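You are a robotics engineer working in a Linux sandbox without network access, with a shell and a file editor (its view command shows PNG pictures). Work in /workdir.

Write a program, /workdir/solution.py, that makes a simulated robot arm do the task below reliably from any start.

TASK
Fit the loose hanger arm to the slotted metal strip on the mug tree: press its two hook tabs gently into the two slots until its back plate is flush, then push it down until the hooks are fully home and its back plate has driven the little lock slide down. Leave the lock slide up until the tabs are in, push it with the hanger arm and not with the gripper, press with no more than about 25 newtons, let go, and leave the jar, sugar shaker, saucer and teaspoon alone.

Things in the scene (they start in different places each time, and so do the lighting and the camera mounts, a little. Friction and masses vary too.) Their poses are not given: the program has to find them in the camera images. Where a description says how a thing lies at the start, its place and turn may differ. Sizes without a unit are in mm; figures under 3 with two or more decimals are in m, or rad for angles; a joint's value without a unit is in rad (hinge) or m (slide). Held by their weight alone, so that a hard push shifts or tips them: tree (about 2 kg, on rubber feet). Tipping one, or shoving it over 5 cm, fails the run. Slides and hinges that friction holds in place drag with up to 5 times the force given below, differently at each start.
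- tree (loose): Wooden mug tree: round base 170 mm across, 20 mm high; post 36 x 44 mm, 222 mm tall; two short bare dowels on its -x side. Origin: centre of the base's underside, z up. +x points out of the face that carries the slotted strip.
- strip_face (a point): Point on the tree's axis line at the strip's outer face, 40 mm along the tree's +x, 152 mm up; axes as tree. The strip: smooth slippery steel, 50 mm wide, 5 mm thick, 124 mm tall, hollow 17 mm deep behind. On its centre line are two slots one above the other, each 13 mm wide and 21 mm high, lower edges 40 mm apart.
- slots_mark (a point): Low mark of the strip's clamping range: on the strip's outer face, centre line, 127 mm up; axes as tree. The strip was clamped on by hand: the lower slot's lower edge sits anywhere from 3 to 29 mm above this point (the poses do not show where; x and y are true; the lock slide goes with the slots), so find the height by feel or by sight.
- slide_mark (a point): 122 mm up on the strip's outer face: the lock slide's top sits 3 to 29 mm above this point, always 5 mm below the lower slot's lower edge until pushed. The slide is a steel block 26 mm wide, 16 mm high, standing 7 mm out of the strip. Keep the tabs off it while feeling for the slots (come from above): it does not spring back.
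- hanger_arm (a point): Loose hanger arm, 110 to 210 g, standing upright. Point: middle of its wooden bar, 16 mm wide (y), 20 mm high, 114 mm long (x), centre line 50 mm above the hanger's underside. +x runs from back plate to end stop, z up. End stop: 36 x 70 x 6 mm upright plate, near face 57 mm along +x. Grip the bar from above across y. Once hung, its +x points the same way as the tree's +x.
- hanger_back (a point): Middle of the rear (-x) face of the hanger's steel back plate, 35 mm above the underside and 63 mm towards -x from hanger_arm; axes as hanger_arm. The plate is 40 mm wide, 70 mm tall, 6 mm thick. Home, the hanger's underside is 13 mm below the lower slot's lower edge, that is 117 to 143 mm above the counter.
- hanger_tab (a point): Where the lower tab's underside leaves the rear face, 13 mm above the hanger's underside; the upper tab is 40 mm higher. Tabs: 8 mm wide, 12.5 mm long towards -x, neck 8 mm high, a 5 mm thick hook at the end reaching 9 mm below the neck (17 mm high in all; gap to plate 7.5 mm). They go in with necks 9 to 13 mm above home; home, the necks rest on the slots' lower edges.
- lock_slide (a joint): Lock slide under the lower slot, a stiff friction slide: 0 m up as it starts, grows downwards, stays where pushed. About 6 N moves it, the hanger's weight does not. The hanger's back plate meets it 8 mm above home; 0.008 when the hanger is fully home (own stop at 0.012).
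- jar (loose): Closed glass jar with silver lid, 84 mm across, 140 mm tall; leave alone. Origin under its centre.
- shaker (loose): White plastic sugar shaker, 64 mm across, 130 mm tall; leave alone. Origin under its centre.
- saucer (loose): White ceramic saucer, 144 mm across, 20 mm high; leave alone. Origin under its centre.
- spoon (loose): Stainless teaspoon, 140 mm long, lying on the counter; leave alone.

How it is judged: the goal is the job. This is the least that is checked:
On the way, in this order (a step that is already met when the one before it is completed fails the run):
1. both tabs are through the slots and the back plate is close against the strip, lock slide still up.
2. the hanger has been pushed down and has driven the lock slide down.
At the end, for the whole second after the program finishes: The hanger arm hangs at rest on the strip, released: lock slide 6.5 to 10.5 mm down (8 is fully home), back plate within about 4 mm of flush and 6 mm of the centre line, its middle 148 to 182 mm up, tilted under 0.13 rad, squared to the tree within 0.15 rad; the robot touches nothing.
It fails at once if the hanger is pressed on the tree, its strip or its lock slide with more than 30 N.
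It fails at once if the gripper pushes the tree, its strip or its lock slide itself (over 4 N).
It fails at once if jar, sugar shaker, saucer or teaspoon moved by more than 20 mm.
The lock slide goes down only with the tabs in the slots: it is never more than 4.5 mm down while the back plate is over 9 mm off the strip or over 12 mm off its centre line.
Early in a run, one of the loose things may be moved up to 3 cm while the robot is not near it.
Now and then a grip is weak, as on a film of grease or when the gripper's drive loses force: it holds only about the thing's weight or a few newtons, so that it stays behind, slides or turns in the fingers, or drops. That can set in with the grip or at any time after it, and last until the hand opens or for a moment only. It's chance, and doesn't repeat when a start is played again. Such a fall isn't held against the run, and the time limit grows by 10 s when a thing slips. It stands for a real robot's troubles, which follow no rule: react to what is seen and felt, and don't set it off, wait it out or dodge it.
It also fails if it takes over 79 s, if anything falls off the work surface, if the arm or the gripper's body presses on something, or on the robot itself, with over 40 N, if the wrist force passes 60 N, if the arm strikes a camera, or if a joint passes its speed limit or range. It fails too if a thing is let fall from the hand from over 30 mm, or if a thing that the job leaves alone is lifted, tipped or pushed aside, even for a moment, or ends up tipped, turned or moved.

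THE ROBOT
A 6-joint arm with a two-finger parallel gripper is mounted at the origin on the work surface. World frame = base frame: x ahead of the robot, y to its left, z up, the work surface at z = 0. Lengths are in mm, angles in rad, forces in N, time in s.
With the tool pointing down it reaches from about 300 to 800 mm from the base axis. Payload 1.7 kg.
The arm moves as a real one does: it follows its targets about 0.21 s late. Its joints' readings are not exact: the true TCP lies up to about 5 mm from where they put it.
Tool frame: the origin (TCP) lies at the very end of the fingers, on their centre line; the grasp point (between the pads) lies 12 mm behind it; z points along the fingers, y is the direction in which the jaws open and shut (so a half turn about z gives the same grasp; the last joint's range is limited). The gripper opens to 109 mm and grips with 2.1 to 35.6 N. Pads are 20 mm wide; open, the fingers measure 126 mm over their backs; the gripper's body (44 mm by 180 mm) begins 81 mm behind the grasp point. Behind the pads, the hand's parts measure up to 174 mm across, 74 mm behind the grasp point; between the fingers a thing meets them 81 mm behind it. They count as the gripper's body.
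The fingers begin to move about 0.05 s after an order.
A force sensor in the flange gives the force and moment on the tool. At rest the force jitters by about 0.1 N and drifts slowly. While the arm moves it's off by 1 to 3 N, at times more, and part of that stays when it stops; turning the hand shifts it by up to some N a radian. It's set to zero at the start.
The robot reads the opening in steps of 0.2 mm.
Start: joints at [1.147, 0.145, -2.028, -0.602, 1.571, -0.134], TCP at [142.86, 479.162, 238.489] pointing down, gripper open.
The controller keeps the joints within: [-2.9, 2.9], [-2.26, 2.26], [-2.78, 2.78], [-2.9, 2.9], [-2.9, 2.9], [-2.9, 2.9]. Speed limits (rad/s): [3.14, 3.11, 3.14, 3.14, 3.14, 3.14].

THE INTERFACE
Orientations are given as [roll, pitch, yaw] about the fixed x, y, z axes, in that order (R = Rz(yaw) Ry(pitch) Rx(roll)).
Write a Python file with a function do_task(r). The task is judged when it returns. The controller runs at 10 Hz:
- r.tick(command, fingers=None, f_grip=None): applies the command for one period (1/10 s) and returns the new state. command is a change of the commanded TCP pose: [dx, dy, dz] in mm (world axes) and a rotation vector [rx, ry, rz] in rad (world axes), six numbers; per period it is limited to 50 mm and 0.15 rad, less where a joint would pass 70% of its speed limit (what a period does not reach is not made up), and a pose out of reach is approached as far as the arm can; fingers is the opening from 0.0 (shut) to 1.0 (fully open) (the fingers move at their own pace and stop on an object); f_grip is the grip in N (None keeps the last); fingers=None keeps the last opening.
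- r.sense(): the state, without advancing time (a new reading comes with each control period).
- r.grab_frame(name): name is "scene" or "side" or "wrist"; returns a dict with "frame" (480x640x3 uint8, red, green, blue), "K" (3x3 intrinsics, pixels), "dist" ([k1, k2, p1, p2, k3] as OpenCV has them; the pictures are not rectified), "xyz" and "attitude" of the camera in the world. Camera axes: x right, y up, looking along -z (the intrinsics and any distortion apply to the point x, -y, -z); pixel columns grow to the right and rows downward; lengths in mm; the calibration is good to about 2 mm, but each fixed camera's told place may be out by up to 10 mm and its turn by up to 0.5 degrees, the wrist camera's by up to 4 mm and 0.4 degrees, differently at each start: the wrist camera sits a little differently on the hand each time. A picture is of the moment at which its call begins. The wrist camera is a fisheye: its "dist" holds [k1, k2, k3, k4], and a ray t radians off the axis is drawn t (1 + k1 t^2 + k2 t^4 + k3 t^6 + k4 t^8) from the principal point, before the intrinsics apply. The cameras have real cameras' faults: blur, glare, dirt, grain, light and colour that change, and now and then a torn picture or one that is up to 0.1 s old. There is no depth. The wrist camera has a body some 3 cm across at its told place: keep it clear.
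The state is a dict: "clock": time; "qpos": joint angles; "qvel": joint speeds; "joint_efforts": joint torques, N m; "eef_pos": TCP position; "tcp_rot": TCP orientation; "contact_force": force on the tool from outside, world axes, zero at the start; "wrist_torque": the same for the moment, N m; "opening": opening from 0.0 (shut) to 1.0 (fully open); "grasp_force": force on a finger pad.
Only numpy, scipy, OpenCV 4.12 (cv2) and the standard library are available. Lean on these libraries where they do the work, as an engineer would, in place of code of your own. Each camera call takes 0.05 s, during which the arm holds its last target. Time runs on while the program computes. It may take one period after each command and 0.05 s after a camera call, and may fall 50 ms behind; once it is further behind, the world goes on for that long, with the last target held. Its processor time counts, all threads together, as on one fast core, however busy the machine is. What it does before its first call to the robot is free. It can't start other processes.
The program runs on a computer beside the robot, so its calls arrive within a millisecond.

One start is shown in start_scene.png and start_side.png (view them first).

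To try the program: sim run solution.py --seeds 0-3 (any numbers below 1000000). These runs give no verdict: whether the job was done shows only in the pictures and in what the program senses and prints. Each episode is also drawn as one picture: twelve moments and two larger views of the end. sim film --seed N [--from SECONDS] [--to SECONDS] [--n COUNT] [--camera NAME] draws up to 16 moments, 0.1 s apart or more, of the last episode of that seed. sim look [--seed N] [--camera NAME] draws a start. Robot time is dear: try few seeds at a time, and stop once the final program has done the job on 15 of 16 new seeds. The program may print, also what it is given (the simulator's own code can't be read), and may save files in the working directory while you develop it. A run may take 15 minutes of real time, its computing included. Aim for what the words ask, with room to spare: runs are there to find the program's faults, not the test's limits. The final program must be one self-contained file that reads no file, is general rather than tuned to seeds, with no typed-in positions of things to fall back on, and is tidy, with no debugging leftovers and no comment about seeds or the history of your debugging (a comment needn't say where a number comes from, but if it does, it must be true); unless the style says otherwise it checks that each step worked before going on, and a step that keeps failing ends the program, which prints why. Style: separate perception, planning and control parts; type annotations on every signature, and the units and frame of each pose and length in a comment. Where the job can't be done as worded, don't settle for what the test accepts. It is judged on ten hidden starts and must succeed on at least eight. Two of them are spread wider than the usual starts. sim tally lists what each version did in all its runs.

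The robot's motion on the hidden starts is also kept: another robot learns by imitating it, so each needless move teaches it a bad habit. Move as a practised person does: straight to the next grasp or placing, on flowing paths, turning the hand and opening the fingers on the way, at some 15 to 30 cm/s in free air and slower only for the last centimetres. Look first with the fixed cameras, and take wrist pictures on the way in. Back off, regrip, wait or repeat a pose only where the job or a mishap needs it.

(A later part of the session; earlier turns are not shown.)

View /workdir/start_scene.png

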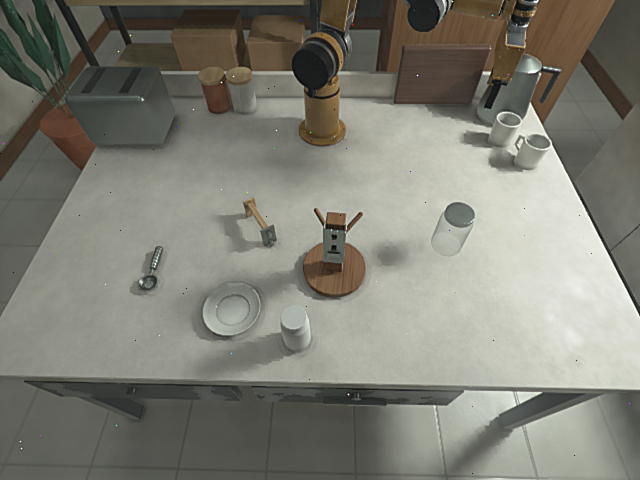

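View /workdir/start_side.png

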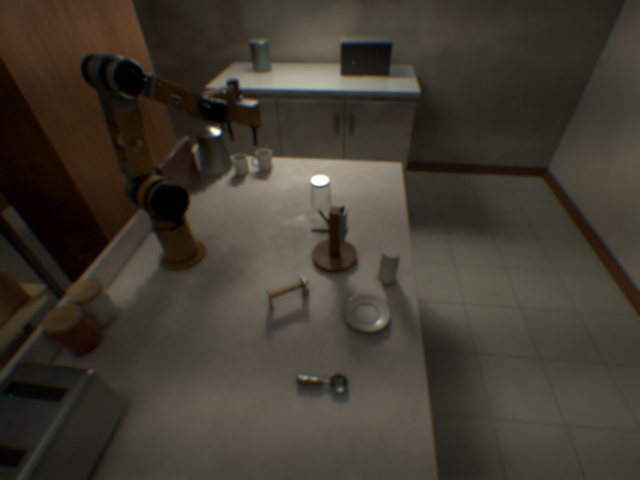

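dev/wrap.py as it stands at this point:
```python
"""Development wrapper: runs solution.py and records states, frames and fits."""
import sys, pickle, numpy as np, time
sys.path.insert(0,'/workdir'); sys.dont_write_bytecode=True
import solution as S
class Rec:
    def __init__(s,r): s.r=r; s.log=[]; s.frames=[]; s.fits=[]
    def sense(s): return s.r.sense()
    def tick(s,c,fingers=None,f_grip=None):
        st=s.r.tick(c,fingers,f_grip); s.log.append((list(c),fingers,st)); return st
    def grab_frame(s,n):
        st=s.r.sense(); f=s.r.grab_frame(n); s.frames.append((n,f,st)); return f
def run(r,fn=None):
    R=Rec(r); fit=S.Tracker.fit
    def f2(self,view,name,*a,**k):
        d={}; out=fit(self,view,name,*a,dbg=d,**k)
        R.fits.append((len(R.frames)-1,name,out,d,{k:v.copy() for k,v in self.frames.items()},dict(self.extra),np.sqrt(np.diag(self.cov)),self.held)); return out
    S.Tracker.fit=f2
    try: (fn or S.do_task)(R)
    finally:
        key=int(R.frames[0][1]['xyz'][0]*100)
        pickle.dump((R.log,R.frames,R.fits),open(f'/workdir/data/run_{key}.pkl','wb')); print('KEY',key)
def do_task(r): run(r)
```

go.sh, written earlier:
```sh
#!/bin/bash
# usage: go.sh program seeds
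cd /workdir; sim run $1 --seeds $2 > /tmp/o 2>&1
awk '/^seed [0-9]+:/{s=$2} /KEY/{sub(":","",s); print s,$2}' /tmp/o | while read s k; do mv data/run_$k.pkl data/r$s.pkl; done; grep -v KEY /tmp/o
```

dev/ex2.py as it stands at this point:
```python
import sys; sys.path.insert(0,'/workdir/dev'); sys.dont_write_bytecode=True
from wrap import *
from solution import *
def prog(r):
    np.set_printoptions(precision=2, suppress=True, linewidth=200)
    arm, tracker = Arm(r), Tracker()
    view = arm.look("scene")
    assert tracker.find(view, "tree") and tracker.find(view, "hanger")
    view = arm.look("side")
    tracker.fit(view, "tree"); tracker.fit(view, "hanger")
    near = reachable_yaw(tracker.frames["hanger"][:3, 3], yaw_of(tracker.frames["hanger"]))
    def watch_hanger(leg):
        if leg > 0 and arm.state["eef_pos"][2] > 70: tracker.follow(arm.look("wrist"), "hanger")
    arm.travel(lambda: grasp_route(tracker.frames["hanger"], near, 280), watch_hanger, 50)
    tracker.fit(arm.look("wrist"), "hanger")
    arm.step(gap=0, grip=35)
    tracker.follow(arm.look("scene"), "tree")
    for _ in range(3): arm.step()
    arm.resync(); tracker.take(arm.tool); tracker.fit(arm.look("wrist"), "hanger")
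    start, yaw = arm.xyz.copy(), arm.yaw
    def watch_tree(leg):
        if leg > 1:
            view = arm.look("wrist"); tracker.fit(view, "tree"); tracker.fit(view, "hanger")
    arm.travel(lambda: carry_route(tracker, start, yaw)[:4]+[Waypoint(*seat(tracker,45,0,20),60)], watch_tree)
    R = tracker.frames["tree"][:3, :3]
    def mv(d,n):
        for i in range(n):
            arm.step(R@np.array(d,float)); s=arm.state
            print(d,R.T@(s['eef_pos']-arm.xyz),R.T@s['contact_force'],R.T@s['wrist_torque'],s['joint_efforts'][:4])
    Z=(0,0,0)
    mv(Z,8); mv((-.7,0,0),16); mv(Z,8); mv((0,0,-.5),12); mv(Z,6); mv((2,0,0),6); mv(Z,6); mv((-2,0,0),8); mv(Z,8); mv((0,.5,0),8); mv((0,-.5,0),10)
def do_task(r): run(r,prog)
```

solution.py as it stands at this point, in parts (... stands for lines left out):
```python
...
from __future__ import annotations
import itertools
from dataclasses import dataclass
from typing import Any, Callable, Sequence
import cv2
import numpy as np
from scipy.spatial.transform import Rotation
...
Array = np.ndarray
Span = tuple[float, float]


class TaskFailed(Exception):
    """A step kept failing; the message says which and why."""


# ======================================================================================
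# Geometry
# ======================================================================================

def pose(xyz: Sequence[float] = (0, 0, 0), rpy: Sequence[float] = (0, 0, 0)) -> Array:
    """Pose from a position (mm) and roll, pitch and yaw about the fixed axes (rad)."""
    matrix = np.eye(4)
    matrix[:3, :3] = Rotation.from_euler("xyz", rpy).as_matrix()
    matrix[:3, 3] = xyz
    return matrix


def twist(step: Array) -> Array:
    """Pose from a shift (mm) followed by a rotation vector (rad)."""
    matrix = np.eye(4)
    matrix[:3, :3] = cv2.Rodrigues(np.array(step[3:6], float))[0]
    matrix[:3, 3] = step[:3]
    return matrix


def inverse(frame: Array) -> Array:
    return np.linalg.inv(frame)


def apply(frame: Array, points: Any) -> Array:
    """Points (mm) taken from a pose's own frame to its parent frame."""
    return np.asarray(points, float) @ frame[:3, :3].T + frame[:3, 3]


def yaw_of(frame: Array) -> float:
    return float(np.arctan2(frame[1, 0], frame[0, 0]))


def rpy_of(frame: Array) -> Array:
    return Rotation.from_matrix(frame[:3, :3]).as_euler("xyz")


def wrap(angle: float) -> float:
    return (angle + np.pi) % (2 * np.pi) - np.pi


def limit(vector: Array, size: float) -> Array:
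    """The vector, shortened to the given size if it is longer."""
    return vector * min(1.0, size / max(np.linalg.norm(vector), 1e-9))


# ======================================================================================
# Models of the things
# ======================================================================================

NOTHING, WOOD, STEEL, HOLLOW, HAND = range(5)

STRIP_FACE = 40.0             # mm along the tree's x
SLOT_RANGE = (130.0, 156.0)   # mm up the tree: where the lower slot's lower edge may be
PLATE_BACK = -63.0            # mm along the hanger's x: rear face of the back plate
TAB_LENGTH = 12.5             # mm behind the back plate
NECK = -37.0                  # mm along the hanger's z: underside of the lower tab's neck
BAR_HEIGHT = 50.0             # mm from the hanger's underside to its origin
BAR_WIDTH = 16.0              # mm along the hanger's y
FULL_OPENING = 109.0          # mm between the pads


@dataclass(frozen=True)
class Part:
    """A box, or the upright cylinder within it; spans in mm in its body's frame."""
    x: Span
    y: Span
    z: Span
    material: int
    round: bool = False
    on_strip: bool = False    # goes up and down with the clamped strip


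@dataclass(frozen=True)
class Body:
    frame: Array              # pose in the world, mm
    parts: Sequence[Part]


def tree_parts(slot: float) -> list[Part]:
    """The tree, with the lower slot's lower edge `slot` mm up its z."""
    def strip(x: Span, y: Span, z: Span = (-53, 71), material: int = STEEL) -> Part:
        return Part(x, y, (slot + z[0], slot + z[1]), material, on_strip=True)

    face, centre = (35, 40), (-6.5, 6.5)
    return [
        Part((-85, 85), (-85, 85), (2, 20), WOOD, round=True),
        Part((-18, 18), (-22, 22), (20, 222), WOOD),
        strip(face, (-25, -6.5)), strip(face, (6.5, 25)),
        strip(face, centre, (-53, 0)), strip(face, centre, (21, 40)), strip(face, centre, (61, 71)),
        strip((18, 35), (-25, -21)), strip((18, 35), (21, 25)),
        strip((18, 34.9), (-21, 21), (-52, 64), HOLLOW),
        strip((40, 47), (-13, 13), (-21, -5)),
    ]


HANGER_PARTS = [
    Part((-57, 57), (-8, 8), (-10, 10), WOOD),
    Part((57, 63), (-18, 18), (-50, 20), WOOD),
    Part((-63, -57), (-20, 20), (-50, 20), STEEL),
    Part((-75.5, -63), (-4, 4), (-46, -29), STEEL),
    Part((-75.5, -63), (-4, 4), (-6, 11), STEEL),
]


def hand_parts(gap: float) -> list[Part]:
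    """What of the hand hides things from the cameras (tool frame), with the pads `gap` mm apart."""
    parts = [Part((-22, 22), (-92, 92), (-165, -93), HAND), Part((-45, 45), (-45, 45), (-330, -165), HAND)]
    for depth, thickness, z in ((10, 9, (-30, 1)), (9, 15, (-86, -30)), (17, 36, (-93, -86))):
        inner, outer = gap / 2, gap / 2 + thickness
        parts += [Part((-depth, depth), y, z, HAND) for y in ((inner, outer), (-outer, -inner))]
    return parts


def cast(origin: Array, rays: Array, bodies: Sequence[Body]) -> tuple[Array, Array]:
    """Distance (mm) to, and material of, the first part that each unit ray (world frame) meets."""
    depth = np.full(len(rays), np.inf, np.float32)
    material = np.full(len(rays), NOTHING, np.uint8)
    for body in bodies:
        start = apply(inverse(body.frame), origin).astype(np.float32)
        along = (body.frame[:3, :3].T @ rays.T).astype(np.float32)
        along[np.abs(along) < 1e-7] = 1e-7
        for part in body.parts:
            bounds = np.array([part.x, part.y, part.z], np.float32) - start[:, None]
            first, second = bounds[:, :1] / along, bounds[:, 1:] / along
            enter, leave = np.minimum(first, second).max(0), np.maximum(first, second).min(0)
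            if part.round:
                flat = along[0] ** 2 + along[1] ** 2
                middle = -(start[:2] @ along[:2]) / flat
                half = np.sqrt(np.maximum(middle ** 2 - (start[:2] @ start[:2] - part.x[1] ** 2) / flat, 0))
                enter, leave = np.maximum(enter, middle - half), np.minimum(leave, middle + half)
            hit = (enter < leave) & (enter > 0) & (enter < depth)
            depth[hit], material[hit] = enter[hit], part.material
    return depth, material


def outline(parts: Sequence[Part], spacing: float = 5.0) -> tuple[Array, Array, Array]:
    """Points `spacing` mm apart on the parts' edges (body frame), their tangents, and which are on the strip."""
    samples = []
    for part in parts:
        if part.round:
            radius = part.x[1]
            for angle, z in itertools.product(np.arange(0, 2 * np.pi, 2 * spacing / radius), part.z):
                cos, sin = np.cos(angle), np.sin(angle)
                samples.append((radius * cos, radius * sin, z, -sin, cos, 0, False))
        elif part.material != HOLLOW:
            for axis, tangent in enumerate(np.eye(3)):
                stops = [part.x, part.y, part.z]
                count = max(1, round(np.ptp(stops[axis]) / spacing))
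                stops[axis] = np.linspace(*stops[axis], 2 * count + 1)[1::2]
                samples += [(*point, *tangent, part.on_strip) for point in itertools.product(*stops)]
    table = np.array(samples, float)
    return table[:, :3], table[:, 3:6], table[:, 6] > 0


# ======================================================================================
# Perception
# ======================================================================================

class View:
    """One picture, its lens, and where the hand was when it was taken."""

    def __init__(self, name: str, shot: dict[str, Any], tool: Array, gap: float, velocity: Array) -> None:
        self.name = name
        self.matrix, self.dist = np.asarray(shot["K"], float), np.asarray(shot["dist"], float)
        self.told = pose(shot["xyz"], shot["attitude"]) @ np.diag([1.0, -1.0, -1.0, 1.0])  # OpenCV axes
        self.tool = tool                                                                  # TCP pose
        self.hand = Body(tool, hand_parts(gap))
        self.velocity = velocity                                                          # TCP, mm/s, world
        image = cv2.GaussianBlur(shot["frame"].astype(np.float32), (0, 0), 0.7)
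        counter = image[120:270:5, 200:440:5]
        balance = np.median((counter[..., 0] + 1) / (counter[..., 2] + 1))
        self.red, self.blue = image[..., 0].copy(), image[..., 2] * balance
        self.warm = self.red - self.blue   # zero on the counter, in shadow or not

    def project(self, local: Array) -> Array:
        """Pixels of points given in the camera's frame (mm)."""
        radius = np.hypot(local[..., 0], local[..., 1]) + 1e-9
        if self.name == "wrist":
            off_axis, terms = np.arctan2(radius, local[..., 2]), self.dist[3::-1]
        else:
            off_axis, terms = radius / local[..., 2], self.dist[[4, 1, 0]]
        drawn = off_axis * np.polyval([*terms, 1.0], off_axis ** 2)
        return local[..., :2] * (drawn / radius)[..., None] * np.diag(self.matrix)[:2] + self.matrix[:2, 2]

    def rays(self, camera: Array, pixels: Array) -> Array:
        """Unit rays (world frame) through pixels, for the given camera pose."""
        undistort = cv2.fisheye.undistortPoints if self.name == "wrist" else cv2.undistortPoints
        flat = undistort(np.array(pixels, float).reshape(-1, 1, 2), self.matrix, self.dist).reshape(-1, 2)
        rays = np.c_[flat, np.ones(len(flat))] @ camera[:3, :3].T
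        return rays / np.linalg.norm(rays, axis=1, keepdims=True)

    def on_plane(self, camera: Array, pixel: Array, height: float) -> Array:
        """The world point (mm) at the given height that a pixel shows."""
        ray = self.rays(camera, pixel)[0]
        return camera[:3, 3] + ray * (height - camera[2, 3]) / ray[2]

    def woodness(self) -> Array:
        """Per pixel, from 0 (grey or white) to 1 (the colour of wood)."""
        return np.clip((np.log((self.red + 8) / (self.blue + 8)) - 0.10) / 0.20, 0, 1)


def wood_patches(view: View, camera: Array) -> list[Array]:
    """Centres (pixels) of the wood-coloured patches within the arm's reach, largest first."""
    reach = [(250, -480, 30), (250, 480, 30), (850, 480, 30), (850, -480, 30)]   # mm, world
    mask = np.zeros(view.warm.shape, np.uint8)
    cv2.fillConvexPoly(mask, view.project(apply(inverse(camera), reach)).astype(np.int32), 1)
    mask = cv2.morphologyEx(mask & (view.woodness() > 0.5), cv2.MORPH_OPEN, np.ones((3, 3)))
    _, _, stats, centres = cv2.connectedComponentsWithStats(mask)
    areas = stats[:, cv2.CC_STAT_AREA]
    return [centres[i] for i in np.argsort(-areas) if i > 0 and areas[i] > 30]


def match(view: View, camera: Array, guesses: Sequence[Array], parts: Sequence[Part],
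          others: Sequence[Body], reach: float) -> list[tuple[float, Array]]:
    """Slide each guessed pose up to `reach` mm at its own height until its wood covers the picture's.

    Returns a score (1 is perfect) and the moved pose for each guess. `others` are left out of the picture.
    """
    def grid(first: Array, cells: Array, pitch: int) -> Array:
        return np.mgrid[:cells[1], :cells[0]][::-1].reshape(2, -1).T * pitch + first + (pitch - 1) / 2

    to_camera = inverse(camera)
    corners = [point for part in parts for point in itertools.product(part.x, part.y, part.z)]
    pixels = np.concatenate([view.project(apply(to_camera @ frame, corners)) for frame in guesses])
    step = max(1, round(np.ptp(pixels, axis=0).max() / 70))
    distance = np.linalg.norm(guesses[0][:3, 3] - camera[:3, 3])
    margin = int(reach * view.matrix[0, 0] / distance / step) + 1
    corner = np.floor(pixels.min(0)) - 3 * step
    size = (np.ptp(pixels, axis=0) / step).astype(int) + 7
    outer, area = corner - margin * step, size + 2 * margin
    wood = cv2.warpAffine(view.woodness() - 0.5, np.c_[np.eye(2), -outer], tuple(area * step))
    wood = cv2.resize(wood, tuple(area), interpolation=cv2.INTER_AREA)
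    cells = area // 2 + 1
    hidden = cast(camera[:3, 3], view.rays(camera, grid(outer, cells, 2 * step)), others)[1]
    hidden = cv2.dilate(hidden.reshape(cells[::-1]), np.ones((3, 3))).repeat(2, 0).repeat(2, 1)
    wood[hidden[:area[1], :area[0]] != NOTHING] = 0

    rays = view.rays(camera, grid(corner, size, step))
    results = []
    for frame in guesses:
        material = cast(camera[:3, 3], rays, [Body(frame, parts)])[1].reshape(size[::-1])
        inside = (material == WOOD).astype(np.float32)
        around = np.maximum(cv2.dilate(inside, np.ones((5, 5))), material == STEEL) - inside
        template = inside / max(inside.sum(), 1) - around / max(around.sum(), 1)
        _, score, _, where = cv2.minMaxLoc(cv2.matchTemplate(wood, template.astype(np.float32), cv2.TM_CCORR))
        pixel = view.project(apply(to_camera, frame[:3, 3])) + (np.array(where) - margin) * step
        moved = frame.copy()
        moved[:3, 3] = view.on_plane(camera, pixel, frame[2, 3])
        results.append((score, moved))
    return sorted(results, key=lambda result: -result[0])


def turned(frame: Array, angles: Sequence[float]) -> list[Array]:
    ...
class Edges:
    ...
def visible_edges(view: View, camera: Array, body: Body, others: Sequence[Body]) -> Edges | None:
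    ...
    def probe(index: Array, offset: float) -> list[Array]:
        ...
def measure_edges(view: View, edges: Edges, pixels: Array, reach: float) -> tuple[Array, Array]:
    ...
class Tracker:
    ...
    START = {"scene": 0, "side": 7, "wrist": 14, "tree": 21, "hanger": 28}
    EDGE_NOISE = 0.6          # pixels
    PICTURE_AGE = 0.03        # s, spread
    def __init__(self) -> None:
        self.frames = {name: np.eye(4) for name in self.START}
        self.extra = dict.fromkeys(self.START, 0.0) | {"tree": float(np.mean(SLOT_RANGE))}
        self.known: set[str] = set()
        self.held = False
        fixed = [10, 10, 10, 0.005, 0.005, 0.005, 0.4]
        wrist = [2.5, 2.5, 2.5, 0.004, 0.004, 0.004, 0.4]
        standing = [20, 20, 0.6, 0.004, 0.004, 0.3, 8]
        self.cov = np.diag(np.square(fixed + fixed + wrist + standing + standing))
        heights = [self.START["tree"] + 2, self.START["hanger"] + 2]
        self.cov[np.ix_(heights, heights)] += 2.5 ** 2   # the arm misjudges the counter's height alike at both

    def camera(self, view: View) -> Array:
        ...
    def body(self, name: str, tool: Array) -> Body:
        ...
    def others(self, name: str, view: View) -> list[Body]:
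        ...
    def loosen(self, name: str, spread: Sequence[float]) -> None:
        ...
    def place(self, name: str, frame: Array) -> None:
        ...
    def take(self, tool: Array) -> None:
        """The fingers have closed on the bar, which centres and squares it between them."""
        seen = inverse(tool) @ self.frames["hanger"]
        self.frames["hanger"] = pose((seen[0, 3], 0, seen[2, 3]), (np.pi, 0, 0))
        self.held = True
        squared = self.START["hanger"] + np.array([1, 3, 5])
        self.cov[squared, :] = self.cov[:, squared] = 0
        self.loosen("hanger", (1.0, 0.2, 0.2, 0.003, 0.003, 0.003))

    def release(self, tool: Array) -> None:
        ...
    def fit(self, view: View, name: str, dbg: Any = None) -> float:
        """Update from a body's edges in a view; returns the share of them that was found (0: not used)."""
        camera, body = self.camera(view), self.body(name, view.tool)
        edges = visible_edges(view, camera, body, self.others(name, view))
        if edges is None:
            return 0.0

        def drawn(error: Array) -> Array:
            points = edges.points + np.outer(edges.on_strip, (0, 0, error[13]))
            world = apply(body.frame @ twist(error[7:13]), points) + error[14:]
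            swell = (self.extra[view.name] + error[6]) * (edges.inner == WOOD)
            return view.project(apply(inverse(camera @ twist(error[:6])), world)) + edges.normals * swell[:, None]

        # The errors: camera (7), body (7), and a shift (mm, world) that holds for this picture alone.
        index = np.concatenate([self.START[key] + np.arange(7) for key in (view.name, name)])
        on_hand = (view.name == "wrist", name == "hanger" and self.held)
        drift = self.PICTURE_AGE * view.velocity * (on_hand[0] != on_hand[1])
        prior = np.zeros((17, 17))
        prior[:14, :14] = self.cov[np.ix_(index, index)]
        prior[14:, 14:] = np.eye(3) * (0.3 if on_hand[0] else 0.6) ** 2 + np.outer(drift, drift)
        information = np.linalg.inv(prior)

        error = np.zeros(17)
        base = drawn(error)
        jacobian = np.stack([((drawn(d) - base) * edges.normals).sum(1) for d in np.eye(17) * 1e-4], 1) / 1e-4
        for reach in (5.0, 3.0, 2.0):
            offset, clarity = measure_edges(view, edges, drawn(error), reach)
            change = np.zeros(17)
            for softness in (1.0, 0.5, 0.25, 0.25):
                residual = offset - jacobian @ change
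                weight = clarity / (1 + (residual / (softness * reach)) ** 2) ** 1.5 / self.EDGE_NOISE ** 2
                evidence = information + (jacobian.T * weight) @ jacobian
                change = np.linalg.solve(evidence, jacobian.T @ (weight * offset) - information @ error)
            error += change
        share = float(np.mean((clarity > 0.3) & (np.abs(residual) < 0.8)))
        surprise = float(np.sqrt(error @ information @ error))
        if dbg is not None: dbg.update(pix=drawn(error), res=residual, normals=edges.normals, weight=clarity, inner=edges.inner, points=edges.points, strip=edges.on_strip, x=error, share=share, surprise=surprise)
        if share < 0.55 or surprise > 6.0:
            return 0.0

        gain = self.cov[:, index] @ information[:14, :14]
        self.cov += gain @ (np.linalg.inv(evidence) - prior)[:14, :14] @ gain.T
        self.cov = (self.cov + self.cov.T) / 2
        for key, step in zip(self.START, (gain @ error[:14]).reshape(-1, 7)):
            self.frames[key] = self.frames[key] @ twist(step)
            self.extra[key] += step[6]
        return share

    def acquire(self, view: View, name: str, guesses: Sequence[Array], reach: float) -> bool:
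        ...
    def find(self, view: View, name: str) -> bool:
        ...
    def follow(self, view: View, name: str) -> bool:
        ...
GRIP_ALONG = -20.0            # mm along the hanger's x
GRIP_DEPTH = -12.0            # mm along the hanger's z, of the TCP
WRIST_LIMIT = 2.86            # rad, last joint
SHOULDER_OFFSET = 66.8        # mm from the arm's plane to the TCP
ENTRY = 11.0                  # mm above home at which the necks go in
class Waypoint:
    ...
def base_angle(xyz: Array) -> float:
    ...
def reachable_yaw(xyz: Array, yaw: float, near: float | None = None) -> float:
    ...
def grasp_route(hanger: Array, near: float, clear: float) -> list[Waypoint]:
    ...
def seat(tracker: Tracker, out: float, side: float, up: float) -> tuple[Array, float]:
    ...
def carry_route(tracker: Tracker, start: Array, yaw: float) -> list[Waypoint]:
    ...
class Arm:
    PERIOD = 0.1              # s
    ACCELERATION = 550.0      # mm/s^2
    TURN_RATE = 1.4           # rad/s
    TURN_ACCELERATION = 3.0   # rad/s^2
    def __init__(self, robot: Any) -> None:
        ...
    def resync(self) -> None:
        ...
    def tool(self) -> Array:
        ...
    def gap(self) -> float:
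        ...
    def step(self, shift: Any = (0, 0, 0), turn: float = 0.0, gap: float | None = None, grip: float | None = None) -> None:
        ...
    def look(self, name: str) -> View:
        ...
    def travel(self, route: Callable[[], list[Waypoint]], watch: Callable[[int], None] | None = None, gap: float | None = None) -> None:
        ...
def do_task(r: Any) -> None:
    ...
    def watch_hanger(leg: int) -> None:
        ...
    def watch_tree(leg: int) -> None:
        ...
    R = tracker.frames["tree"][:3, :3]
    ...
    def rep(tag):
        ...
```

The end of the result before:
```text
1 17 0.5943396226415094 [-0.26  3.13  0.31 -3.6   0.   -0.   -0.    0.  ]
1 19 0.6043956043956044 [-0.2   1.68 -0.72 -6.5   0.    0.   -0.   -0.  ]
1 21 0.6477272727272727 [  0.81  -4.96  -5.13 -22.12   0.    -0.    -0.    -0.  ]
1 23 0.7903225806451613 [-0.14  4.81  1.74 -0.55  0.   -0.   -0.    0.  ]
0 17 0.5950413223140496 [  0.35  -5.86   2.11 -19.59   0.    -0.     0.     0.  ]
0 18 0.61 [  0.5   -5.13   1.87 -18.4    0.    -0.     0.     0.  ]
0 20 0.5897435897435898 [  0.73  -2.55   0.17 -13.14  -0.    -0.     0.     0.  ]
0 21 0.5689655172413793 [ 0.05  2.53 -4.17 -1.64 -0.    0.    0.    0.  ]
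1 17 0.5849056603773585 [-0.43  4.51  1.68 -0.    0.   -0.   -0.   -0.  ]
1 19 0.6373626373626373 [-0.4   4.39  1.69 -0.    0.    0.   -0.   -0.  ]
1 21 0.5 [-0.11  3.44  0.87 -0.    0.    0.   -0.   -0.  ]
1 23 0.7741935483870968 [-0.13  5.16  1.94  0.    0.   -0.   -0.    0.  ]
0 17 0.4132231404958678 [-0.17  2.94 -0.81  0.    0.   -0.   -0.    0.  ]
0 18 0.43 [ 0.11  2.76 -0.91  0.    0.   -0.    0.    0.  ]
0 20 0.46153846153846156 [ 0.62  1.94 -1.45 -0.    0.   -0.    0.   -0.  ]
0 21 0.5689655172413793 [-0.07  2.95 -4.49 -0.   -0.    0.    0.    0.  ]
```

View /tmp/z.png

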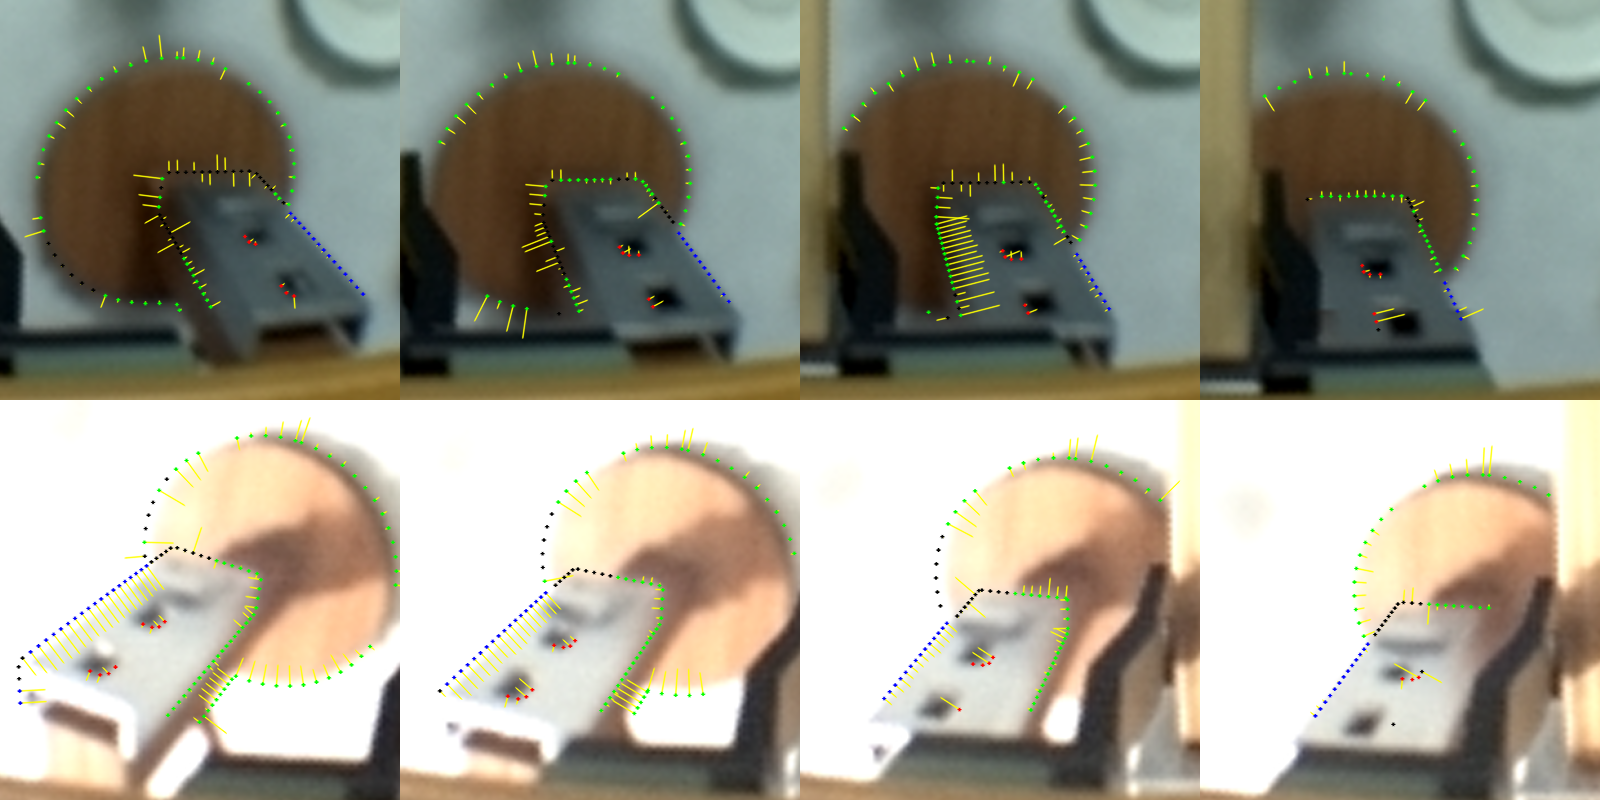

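```bash
cd /workdir; python3 - <<'E'
s=open('solution.py').read()
i=s.index('# ======================================================================================\n# Planning')
s=s[:i]+'''# ======================================================================================
# Planning
# ======================================================================================

GRIP_ALONG = -35.0            # mm along the hanger's x: near the plate, for a short lever when pushing down
GRIP_DEPTH = -10.0            # mm along the hanger's z, of the TCP
WRIST_LIMIT = 2.86            # rad, last joint
SHOULDER_OFFSET = 66.8        # mm from the arm's plane to the TCP
ENTRY = 11.0                  # mm above home at which the necks go in
UP = np.array([0.0, 0.0, 1.0])


@dataclass
class Waypoint:
    xyz: Array                # TCP, mm, world
    angles: Array             # rad, world: roll and pitch from pointing down, and yaw (not wrapped)
    speed: float              # mm/s on the way to it
    blend: float = 0.0        # mm before it at which the path bends off to the next


def hand_pose(xyz: Any, angles: Array) -> Array:
    """TCP pose for a position and angles as in a waypoint."""
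    return pose(xyz, angles + (np.pi, 0, 0))


def base_angle(xyz: Array) -> float:
    """The first joint's angle with the TCP at `xyz` (mm, world), pointing down."""
    return float(np.arctan2(xyz[1], xyz[0]) - np.arcsin(SHOULDER_OFFSET / np.hypot(xyz[0], xyz[1])))


def reachable_yaw(xyz: Array, yaw: float, near: float | None = None) -> float:
    """The tool yaw closest to `yaw` that the last joint allows at `xyz`, on the same turn as `near`."""
    base = base_angle(xyz)
    centre = base if near is None else near
    return float(np.clip(centre + wrap(yaw - centre), base - WRIST_LIMIT, base + WRIST_LIMIT))


def grasp_route(hanger: Array, near: float, clear: float) -> list[Waypoint]:
    grip = apply(hanger, (GRIP_ALONG, 0, GRIP_DEPTH))
    angles = UP * reachable_yaw(grip, yaw_of(hanger), near)
    return [Waypoint(np.r_[grip[:2], clear], angles, 280, 60), Waypoint(grip + 45 * UP, angles, 190, 15), Waypoint(grip, angles, 90)]


def home_frame(tracker: Tracker) -> Array:
    """Level frame at the middle of the lower slot's lower edge: x out of the strip, z up."""
    tree = tracker.frames["tree"]
    return pose(apply(tree, (STRIP_FACE, 0, tracker.extra["tree"])), (0, 0, yaw_of(tree)))


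def seat(tracker: Tracker, offset: Sequence[float]) -> tuple[Array, Array]:
    """TCP position (mm, world) and angles that put the held hanger's lower neck at `offset` (mm, home frame)."""
    home, in_hand = home_frame(tracker), tracker.frames["hanger"]
    angles = UP * yaw_of(home)
    return apply(home, offset) - apply(hand_pose((0, 0, 0), angles) @ in_hand, (PLATE_BACK, 0, NECK)), angles


def carry_route(tracker: Tracker, start: Array, angles: Array) -> list[Waypoint]:
    side = np.sign(apply(inverse(tracker.frames["tree"]), start)[1])
    return [Waypoint(np.r_[start[:2], 215], angles, 220, 50),
            Waypoint(*seat(tracker, (80, side * 40, ENTRY + 40)), 260, 30),
            Waypoint(*seat(tracker, (52, 0, ENTRY + 15)), 120, 8),
            Waypoint(*seat(tracker, (21, 0, ENTRY)), 40)]


# ======================================================================================
# Control
# ======================================================================================

class Arm:
    PERIOD = 0.1              # s
    ACCELERATION = 550.0      # mm/s^2
    TURN_RATE = 1.4           # rad/s
    TURN_ACCELERATION = 3.0   # rad/s^2

    def __init__(self, robot: Any) -> None:
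        self.robot = robot
        self.state = robot.sense()
        self.velocity = np.zeros(3)        # measured, mm/s, world
        self.sent = self.state["clock"] - self.PERIOD
        self.xyz = np.array(self.state["eef_pos"], float)
        self.angles = UP * (self.state["qpos"][0] - self.state["qpos"][5])

    @property
    def tool(self) -> Array:
        return pose(self.state["eef_pos"], self.state["tcp_rot"])

    @property
    def gap(self) -> float:
        return self.state["opening"] * FULL_OPENING

    def step(self, shift: Any = (0, 0, 0), turn: Any = (0, 0, 0), gap: float | None = None, grip: float | None = None) -> None:
        before = self.state
        self.sent = before["clock"]
        change = hand_pose((0, 0, 0), self.angles + turn) @ inverse(hand_pose((0, 0, 0), self.angles))
        command = [*shift, *Rotation.from_matrix(change[:3, :3]).as_rotvec()]
        self.state = self.robot.tick(command, None if gap is None else gap / FULL_OPENING, grip)
        self.xyz, self.angles = self.xyz + shift, self.angles + turn
        self.velocity = (self.state["eef_pos"] - before["eef_pos"]) / (self.state["clock"] - before["clock"])

    def look(self, name: str) -> View:
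        self.state = self.robot.sense()
        view = View(name, self.robot.grab_frame(name), self.tool, self.gap, self.velocity)
        self.state = self.robot.sense()
        return view

    def travel(self, route: Callable[[], list[Waypoint]], watch: Callable[[int], None] | None = None, gap: float | None = None) -> None:
        leg, velocity, spin = 0, np.zeros(3), np.zeros(3)
        while True:
            points = route()
            goal, last = points[leg], leg == len(points) - 1
            ahead, turn = goal.xyz - self.xyz, goal.angles - self.angles
            distance, angle = (max(float(np.linalg.norm(each)), 1e-6) for each in (ahead, turn))
            if not last and distance < max(goal.blend, 0.6 * self.PERIOD * np.linalg.norm(velocity)):
                leg += 1
                continue
            span = float(np.clip(self.state["clock"] - self.sent, self.PERIOD, 1.5 * self.PERIOD))
            if last and distance < 3.0 and angle < 0.02:
                self.step(ahead, turn, gap)
                return
            onward = 0.0 if last else min(goal.speed, points[leg + 1].speed)
            braking = np.sqrt(onward ** 2 + 1.2 * self.ACCELERATION * max(distance - goal.blend, 0))
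            speed = min(goal.speed, braking, distance / span, (distance - goal.blend / 2) * self.TURN_RATE / angle)
            rate = min(self.TURN_RATE, angle / span, np.sqrt(self.TURN_ACCELERATION * angle),
                       1.3 * angle * max(speed, 20) / max(distance - goal.blend, 1))
            velocity = velocity + limit(ahead / distance * speed - velocity, self.ACCELERATION * span)
            spin = spin + limit(turn / angle * rate - spin, self.TURN_ACCELERATION * span)
            self.step(limit(velocity * span, 48.0), limit(spin * span, 0.148), gap)
            if watch:
                watch(leg)


class Touch:
    """Guarded moves of the held hanger at the strip. Positions and forces are in the home frame."""
    SENSOR_TO_TABS = 0.24     # m, down from the force sensor

    def __init__(self, arm: Arm, tracker: Tracker) -> None:
        self.arm = arm
        self.axes = home_frame(tracker)[:3, :3]
        self.home = seat(tracker, (0, 0, 0))[0]     # TCP, mm, world
        self.lever = -(tracker.frames["hanger"][0, 3] + PLATE_BACK) / 1000
        self.zero = arm.state["contact_force"], arm.state["wrist_torque"]

    @property
    def place(self) -> Array:
        return (self.arm.state["eef_pos"] - self.home) @ self.axes

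    @property
    def target(self) -> Array:
        return (self.arm.xyz - self.home) @ self.axes

    @property
    def force(self) -> Array:
        """Force on the hanger (N); its level part comes from the moment, which is much the steadier."""
        lift = (self.arm.state["contact_force"] - self.zero[0])[2]
        moment = (self.arm.state["wrist_torque"] - self.zero[1]) @ self.axes
        return np.array([(lift * self.lever - moment[1]) / self.SENSOR_TO_TABS, moment[0] / self.SENSOR_TO_TABS, lift])

    def move(self, shift: Any) -> None:
        self.arm.step(self.axes @ shift)
        print(f'{self.arm.state["clock"]:.1f}', self.target, self.place, self.force, (self.arm.state["contact_force"] - self.zero[0]) @ self.axes, f'{self.arm.state["grasp_force"]:.0f}')


def give(force: Any, slack: float, gain: float) -> Array:
    """Step (mm) that yields to the part of a force (N) beyond `slack`."""
    return np.clip(gain * (force - np.clip(force, -slack, slack)), -0.6, 0.6)


def insert(touch: Touch) -> None:
    search = [(0, -5), (0, 5), (3.5, 5), (3.5, -4), (-3.5, -4), (-3.5, 5)]
    face, rubbing = None, False
    for _ in range(250):
        place, force = touch.place, touch.force
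        inside = place[0] < 6.5 if face is None else place[0] < face - 2.0
        if force[0] > 1.0 and place[0] < (6.5 if face is None else face - 9.0):
            return
        if force[0] > 1.0 and not inside:
            face, rubbing = place[0], True
            ahead = np.array(search[0]) + (0, ENTRY) - place[1:]
            if np.linalg.norm(ahead) < 1.0 or (force[2] > 3 and ahead[1] < -1):
                search.pop(0)
            touch.move([float(np.clip(0.15 * (force[0] - 2.5), -0.3, 0.8)), *limit(ahead, 0.6)])
        else:
            aside = [give(force[1], 0.8, 0.2), give(force[2], 2.0, 0.2)]
            if rubbing:
                aside, rubbing = (place - touch.target)[1:] * 0.5, False
            fast = touch.target[0] > TAB_LENGTH + 3 or 3 < touch.target[0] < TAB_LENGTH - 4
            touch.move([-1.5 if fast else -0.8, *aside])
    raise TaskFailed("no slots")


def push_home(touch: Touch) -> None:
    print("push")
    touch.move([0.8, 0, -1.0])
    for _ in range(45):
        force = touch.force
        if np.linalg.norm(force) > 19: break
        touch.move([*give(force[:2], 2.0, 0.1), -0.8 if force[2] < 14 else -0.5])
    touch.move([0, 0, 0])
    touch.move([0, 0, 0])


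def do_task(r: Any) -> None:
    np.set_printoptions(precision=1, suppress=True, linewidth=200)
    arm, tracker = Arm(r), Tracker()
    view = arm.look("scene")
    assert tracker.find(view, "tree") and tracker.find(view, "hanger")
    view = arm.look("side")
    tracker.fit(view, "tree"); tracker.fit(view, "hanger")
    near = reachable_yaw(tracker.frames["hanger"][:3, 3], yaw_of(tracker.frames["hanger"]))

    def watch_hanger(leg: int) -> None:
        if leg > 0 and arm.state["eef_pos"][2] > 70 and arm.state["clock"] - watch_hanger.t > 0.25:
            watch_hanger.t = arm.state["clock"]
            tracker.follow(arm.look("wrist"), "hanger")
    watch_hanger.t = 0
    arm.travel(lambda: grasp_route(tracker.frames["hanger"], near, 280), watch_hanger, 50)
    arm.step()
    arm.step(gap=0, grip=35)
    for n in ("scene", "side"):
        tracker.follow(arm.look(n), "tree")
    while arm.gap > 17 and arm.state["grasp_force"] < 20: arm.step()
    arm.step()
    arm.xyz = arm.state["eef_pos"].copy()
    tracker.take(arm.tool)
    arm.look("wrist")
    print("gap", arm.gap)
    start, angles = arm.xyz.copy(), arm.angles
    cams = itertools.cycle(("scene", "side", "scene", "wrist"))

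    def watch_tree(leg: int) -> None:
        if leg > 1:
            view = arm.look(next(cams))
            if view.name != "wrist":
                tracker.fit(view, "tree"); tracker.fit(view, "hanger")
    arm.travel(lambda: carry_route(tracker, start, angles), watch_tree)
    for n in ("side", "wrist", "scene"):
        view = arm.look(n)
        if n != "wrist": tracker.fit(view, "tree"); tracker.fit(view, "hanger")
    arm.step(seat(tracker, (19, 0, ENTRY))[0] - arm.xyz)
    touch = Touch(arm, tracker)
    insert(touch)
    push_home(touch)
    arm.step(gap=50); arm.step(); arm.step()
    arm.travel(lambda p=arm.xyz + (0, 0, 60): [Waypoint(p, arm.angles, 150)])
    for n in ("side", "wrist", "scene"): arm.look(n)
'''
s=s.replace('''prior[14:, 14:] = np.eye(3) * (0.3 if on_hand[0] else 0.6) ** 2 + np.outer(drift, drift)''','''prior[14:, 14:] = np.eye(3) * {"scene": 0.3, "side": 1.5, "wrist": 2.0}[view.name] ** 2 + np.outer(drift, drift)''')
s=s.replace('(1.0, 0.2, 0.2, 0.003, 0.003, 0.003)','(3.0, 1.0, 0.5, 0.005, 0.005, 0.005)')
s=s.replace("standing = [20, 20, 0.6,","standing = [20, 20, 0.3,")
open('solution.py','w').write(s)
E
cat > dev/gt.py <<'E'
"""Ground truth by touch: wiggles sideways inside the slots before pushing down."""
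import sys; sys.path.insert(0,'/workdir/dev'); sys.dont_write_bytecode=True
from wrap import *
push=S.push_home
def probe(t):
    flush=t.place.copy(); out=[]
    mv=lambda d:t.arm.step(t.axes@np.array(d,float))
    mv([2.0,0,0])
    for sg in (1,-1):
        for i in range(30):
            mv([0,sg*.6,0])
            if -sg*t.force[1]>1.2 and i>3: break
        out.append(t.place[1])
    mid=np.mean(out)
    mv([0,mid-t.target[1],0])
    for i in range(6): mv([0,0,0])
    mv([flush[0]+.3-t.target[0],0,0])
    for i in range(3): mv([0,0,0])
    print('GT flush',flush,'y',np.array(out),mid)
    pickle.dump((t.home,t.axes,flush,out),open(f'/workdir/data/gt_{int(t.arm.robot.frames[0][1]["xyz"][0]*100)}.pkl','wb'))
    push(t)
S.push_home=probe
E
dev/go.sh dev/gt.py 2-3
```

```text
seed 2: ran (20.54 s, 0.09 s of it while the program computed)
  peaks (forces smoothed over 0.04 s; joint_speed as a share of its limit): {'wrist_N': 21.1, 'joint_speed': 0.49}
  printed:
    gap 15.87203530060673
    10.2 [17.5  0.  11. ] [20.2 -0.1 10.1] [-0.  -0.  -0.2] [-0.3 -0.4 -0.2] 35
    10.3 [16.  0. 11.] [18.7 -0.1 10.1] [-0.1  0.  -0.5] [-0.  -0.2 -0.5] 35
    10.4 [14.5  0.  11. ] [17.3 -0.  10.3] [-0.1 -0.   0. ] [-0.6  0.2  0. ] 35
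    10.5 [13.7  0.  11. ] [15.8  0.  10.3] [-0.1  0.  -0.4] [-0.6 -0.3 -0.4] 35
    10.6 [12.9 -0.  11. ] [14.5  0.  10.3] [-0.  0. -0.] [-0.4 -0.1 -0. ] 35
    10.7 [12.1 -0.  11. ] [13.8  0.  10.5] [ 1.8 -0.1 -0.3] [ 2.   0.7 -0.3] 35
    10.8 [12.  -0.  10.4] [13.1  0.1 10.7] [ 0.2 -0.1  1.7] [ 0.1 -0.1  1.7] 35
    10.9 [11.2  0.  10.6] [12.5  0.1 10.7] [ 0.4 -0.1  2.7] [ 0.4 -0.2  2.7] 35
    11.0 [10.4  0.  10.7] [12.1  0.2 10.7] [ 0.6 -0.   3.4] [ 1.2 -0.1  3.4] 35
    11.1 [ 9.6  0.  11. ] [11.4  0.2 10.7] [0.7 0.  4.2] [0.7 0.  4.2] 35
    11.2 [ 8.8  0.  11.4] [10.6  0.2 10.7] [0.7 0.  4.6] [0.8 0.  4.6] 35
    11.3 [ 8.   0.  11.9] [ 9.6  0.1 10.7] [0.7 0.  4.3] [0.4 0.4 4.3] 35
    11.4 [ 6.5  0.  12.4] [ 8.6  0.  10.7] [0.5 0.  2.8] [ 0.1 -0.4  2.8] 35
    11.5 [ 5.   0.  12.5] [ 7.3 -0.1 10.7] [0.2 0.  1.3] [-0.  -0.2  1.3] 35
    11.6 [ 3.5  0.  12.5] [ 5.7 -0.2 10.7] [0.1 0.  0.2] [-0.   0.5  0.2] 35
    11.7 [ 2.   0.  12.5] [ 4.  -0.3 10.7] [-0.   0.  -0.1] [-0.2 -0.1 -0.1] 35
    11.8 [ 1.2  0.  12.5] [ 2.7 -0.2 11. ] [ 0.  -0.   0.5] [-0.1  0.3  0.5] 35
    11.9 [ 0.4  0.  12.5] [ 1.7 -0.1 11.3] [ 0.9  0.  -0.4] [ 0.7  0.  -0.4] 35
    12.0 [-0.4  0.  12.5] [ 1.5 -0.  12. ] [ 3.9  0.1 -0.6] [ 4.1  0.1 -0.6] 35
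    GT flush [ 1.5 -0.  12. ] y [ 3.7 -1.7] 0.9961124158717639
    push
    15.9 [ 2.6  1.  11.5] [ 1.4 -2.  11.5] [ 4.6  2.7 -1. ] [ 4.1  4.  -1. ] 35
    16.0 [ 2.8  1.1 10.7] [ 1.4 -2.  11.6] [ 4.1  2.6 -1.7] [ 3.5  3.8 -1.7] 35
    16.1 [3.  1.1 9.9] [ 1.6 -1.9 11.4] [2.4 1.7 1.4] [1.2 3.1 1.4] 35
    16.2 [3.1 1.1 9.1] [ 1.7 -1.6 10.1] [ 1.8 -0.1  0.6] [1.3 0.5 0.6] 35
    16.3 [3.1 1.1 8.3] [ 2.3 -0.8  9.6] [-0.5 -1.9  8.7] [-0.9 -1.7  8.7] 35
    16.4 [3.1 1.1 7.5] [ 2.6 -0.2  9.5] [-0.9 -2.4 11.8] [-1.6 -2.6 11.8] 35
    16.5 [3.1 1.1 6.7] [2.9 0.1 9.2] [-1.5 -2.2 11.6] [-2.1 -2.2 11.6] 35
    16.6 [3.1 1.1 5.9] [3.2 0.4 8.9] [-1.8 -1.9 12. ] [-2.5 -1.7 12. ] 35
    16.7 [3.1 1.1 5.1] [3.6 0.6 8.6] [-1.8 -1.6 11.7] [-2.8 -1.7 11.7] 35
    16.8 [3.1 1.1 4.3] [3.9 0.9 8.2] [-1.9 -1.5 11.6] [-2.8 -1.7 11.6] 35
    16.9 [3.1 1.1 3.5] [4.2 1.  7.7] [-3.5 -2.2 12.6] [-5.1 -2.7 12.6] 35
    17.0 [2.9 1.  2.7] [4.3 1.2 7.2] [-4.8 -2.7 13. ] [-6.4 -2.8 13. ] 35
    17.1 [2.7 1.  1.9] [4.3 1.2 6.4] [-4.4 -2.7 13. ] [-6.2 -2.5 13. ] 35
    17.2 [2.4 0.9 1.1] [4.2 1.2 5.7] [-4.  -2.6 12.8] [-5.9 -2.7 12.8] 35
    17.3 [2.2 0.8 0.3] [4.1 1.2 5. ] [-3.3 -2.5 12.6] [-4.9 -2.1 12.6] 35
    17.4 [ 2.1  0.8 -0.5] [4.1 1.1 4.3] [-2.7 -2.2 12.6] [-4.2 -1.9 12.6] 35
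    17.5 [ 2.   0.8 -1.3] [4.1 1.1 3.7] [-2.2 -2.1 12. ] [-3.2 -2.  12. ] 35
    17.6 [ 2.   0.8 -2.1] [4.1 1.1 3. ] [-1.8 -2.  12.2] [-2.4 -1.6 12.2] 35
    17.7 [ 2.   0.8 -2.9] [4.  1.1 2.2] [-1.7 -2.  12.3] [-2.7 -1.8 12.3] 35
    17.8 [ 2.   0.8 -3.7] [4.1 1.1 1.6] [-3.1 -2.9 15.8] [-5.  -2.9 15.8] 35
    17.9 [ 1.9  0.7 -4.2] [4.4 1.2 1.5] [-4.4 -4.  18.5] [-7.  -4.  18.5] 35
    18.0 [ 1.9  0.7 -4.2] [4.6 1.3 1.3] [-4.8 -4.5 20.9] [-7.9 -4.8 20.9] 35
    18.1 [ 1.9  0.7 -4.2] [4.7 1.3 1.3] [-4.6 -4.6 21. ] [-7.3 -4.9 21. ] 35
seed 3: ran (19.17 s, 0.07 s of it while the program computed)
  peaks (forces smoothed over 0.04 s; joint_speed as a share of its limit): {'wrist_N': 21.69, 'joint_speed': 0.47}
  printed:
    gap 15.87203530060673
    9.0 [17.5 -0.  11. ] [19.9  0.  10.1] [ 0. -0. -0.] [ 0.5  0.3 -0. ] 35
    9.1 [16. -0. 11.] [18.3 -0.  10. ] [-0.  -0.  -0.1] [ 0.1 -0.2 -0.1] 35
    9.2 [14.5 -0.  11. ] [16.8 -0.1 10.1] [-0.1 -0.  -0.1] [-0.1  0.2 -0.1] 35
    9.3 [13.7 -0.  11. ] [15.3 -0.1 10.1] [-0.  0. -0.] [-0.6 -0.2 -0. ] 35
    9.4 [12.9 -0.  11. ] [14.1 -0.1 10.1] [-0. -0.  0.] [-0.6  0.1  0. ] 35
    9.5 [12.1 -0.  11. ] [13.4 -0.1 10.3] [0.3 1.1 0.8] [0.1 1.1 0.8] 35
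    9.6 [11.3  0.1 11. ] [12.5  0.  10.3] [0.3 0.8 1.1] [0.5 1.1 1.1] 35
    9.7 [10.5  0.1 11. ] [11.6  0.  10.3] [0.4 0.8 1.5] [0.5 1.  1.5] 35
    9.8 [ 9.7  0.1 11. ] [10.8  0.  10.3] [0.4 0.9 1.6] [0.6 1.2 1.6] 35
    9.9 [ 8.9  0.1 11. ] [10.   0.  10.3] [0.5 0.9 2.1] [0.9 1.2 2.1] 35
    10.0 [ 8.1  0.1 11. ] [ 9.2  0.  10.3] [0.6 1.  2.2] [0.7 1.6 2.2] 35
    10.1 [ 6.6  0.1 11.1] [ 8.4 -0.  10.3] [0.6 0.9 2.3] [0.8 1.6 2.3] 35
    10.2 [ 5.1  0.2 11.1] [ 7.3 -0.  10.3] [0.6 0.8 2.8] [1.1 0.9 2.8] 35
    10.3 [ 3.6  0.2 11.3] [ 5.9  0.  10.3] [0.5 0.6 2.3] [0.2 0.5 2.3] 35
    10.4 [ 2.1  0.2 11.3] [ 4.3 -0.  10.2] [0.3 0.3 1.4] [-0.3  0.3  1.4] 35
    10.5 [ 1.3  0.2 11.3] [2.3 0.1 9.5] [-0.1  0.  -0.2] [-0.5  0.3 -0.2] 35
    10.6 [ 0.5  0.2 11.3] [1.3 0.1 9.7] [ 1.9  0.1 -1.4] [ 2.   0.  -1.4] 35
    GT flush [1.3 0.1 9.7] y [ 5.1 -0.2] 2.4793480963726147
    push
    14.6 [ 2.4  2.5 10.3] [1.  2.3 9.6] [ 6.3 -1.2 -0.4] [ 6.8 -1.5 -0.4] 35
    14.7 [2.8 2.5 9.5] [1.  2.3 9.5] [ 6.1 -1.2 -0.6] [ 6.4 -1.3 -0.6] 35
    14.8 [3.3 2.5 8.7] [1.1 2.4 9.6] [ 4.3 -0.7 -0.7] [ 4.4 -0.8 -0.7] 35
    14.9 [3.5 2.5 7.9] [1.3 2.6 9.7] [ 1.2 -0.1 -0.4] [ 0.5 -0.3 -0.4] 35
    15.0 [3.5 2.5 7.1] [1.8 2.5 9.2] [-0.9  0.4  3.8] [-1.9  0.1  3.8] 35
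    15.1 [3.5 2.5 6.3] [2.7 2.2 9. ] [-2.3  1.  11.4] [-2.8  0.7 11.4] 35
    15.2 [3.4 2.5 5.5] [3.2 2.  8.8] [-2.4  0.9 12. ] [-3.2  0.8 12. ] 35
    15.3 [3.4 2.5 4.7] [3.6 1.9 8.5] [-2.4  1.  12.1] [-3.2  1.1 12.1] 35
    15.4 [3.4 2.5 3.9] [3.9 1.8 8.1] [-2.2  1.1 11.8] [-2.9  1.2 11.8] 35
    15.5 [3.3 2.5 3.1] [4.  1.7 7.4] [-3.7  1.2 12.3] [-4.2  1.1 12.3] 35
    15.6 [3.2 2.5 2.3] [4.  1.7 6.7] [-3.4  1.1 12.8] [-3.9  1.2 12.8] 35
    15.7 [3.  2.5 1.5] [4.  1.7 5.9] [-3.2  1.1 12.4] [-3.6  0.9 12.4] 35
    15.8 [2.9 2.5 0.7] [4.  1.8 5.2] [-2.8  0.9 12.5] [-3.2  0.6 12.5] 35
    15.9 [ 2.8  2.5 -0.1] [3.9 1.8 4.4] [-2.5  0.9 12.5] [-3.   0.6 12.5] 35
    16.0 [ 2.8  2.5 -0.9] [3.9 1.7 3.7] [-2.3  0.8 12.1] [-3.2  0.3 12.1] 35
    16.1 [ 2.8  2.5 -1.7] [3.9 1.8 3. ] [-2.1  0.7 12.1] [-2.7  0.4 12.1] 35
    16.2 [ 2.7  2.5 -2.5] [3.9 1.8 2.2] [-1.9  0.7 12.6] [-2.5  0.5 12.6] 35
    16.3 [ 2.7  2.5 -3.3] [3.9 1.8 1.4] [-1.9  0.7 12.4] [-2.7  0.6 12.4] 35
    16.4 [ 2.7  2.5 -4.1] [4.1 1.7 1. ] [-4.2  1.4 16.6] [-6.3  1.1 16.6] 35
    16.5 [ 2.5  2.5 -4.6] [4.3 1.6 0.9] [-5.3  1.8 19.3] [-7.6  1.7 19.3] 35
    16.6 [ 2.5  2.5 -4.6] [4.6 1.5 0.7] [-5.6  2.1 21.1] [-8.4  2.2 21.1] 35
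    16.7 [ 2.5  2.5 -4.6] [4.6 1.5 0.6] [-5.7  2.4 21.9] [-8.6  2.5 21.9] 35
seed 2 drawn, picture: /workdir/pics/film_25_2.png
seed 3 drawn, picture: /workdir/pics/film_25_3.png
2 run
```

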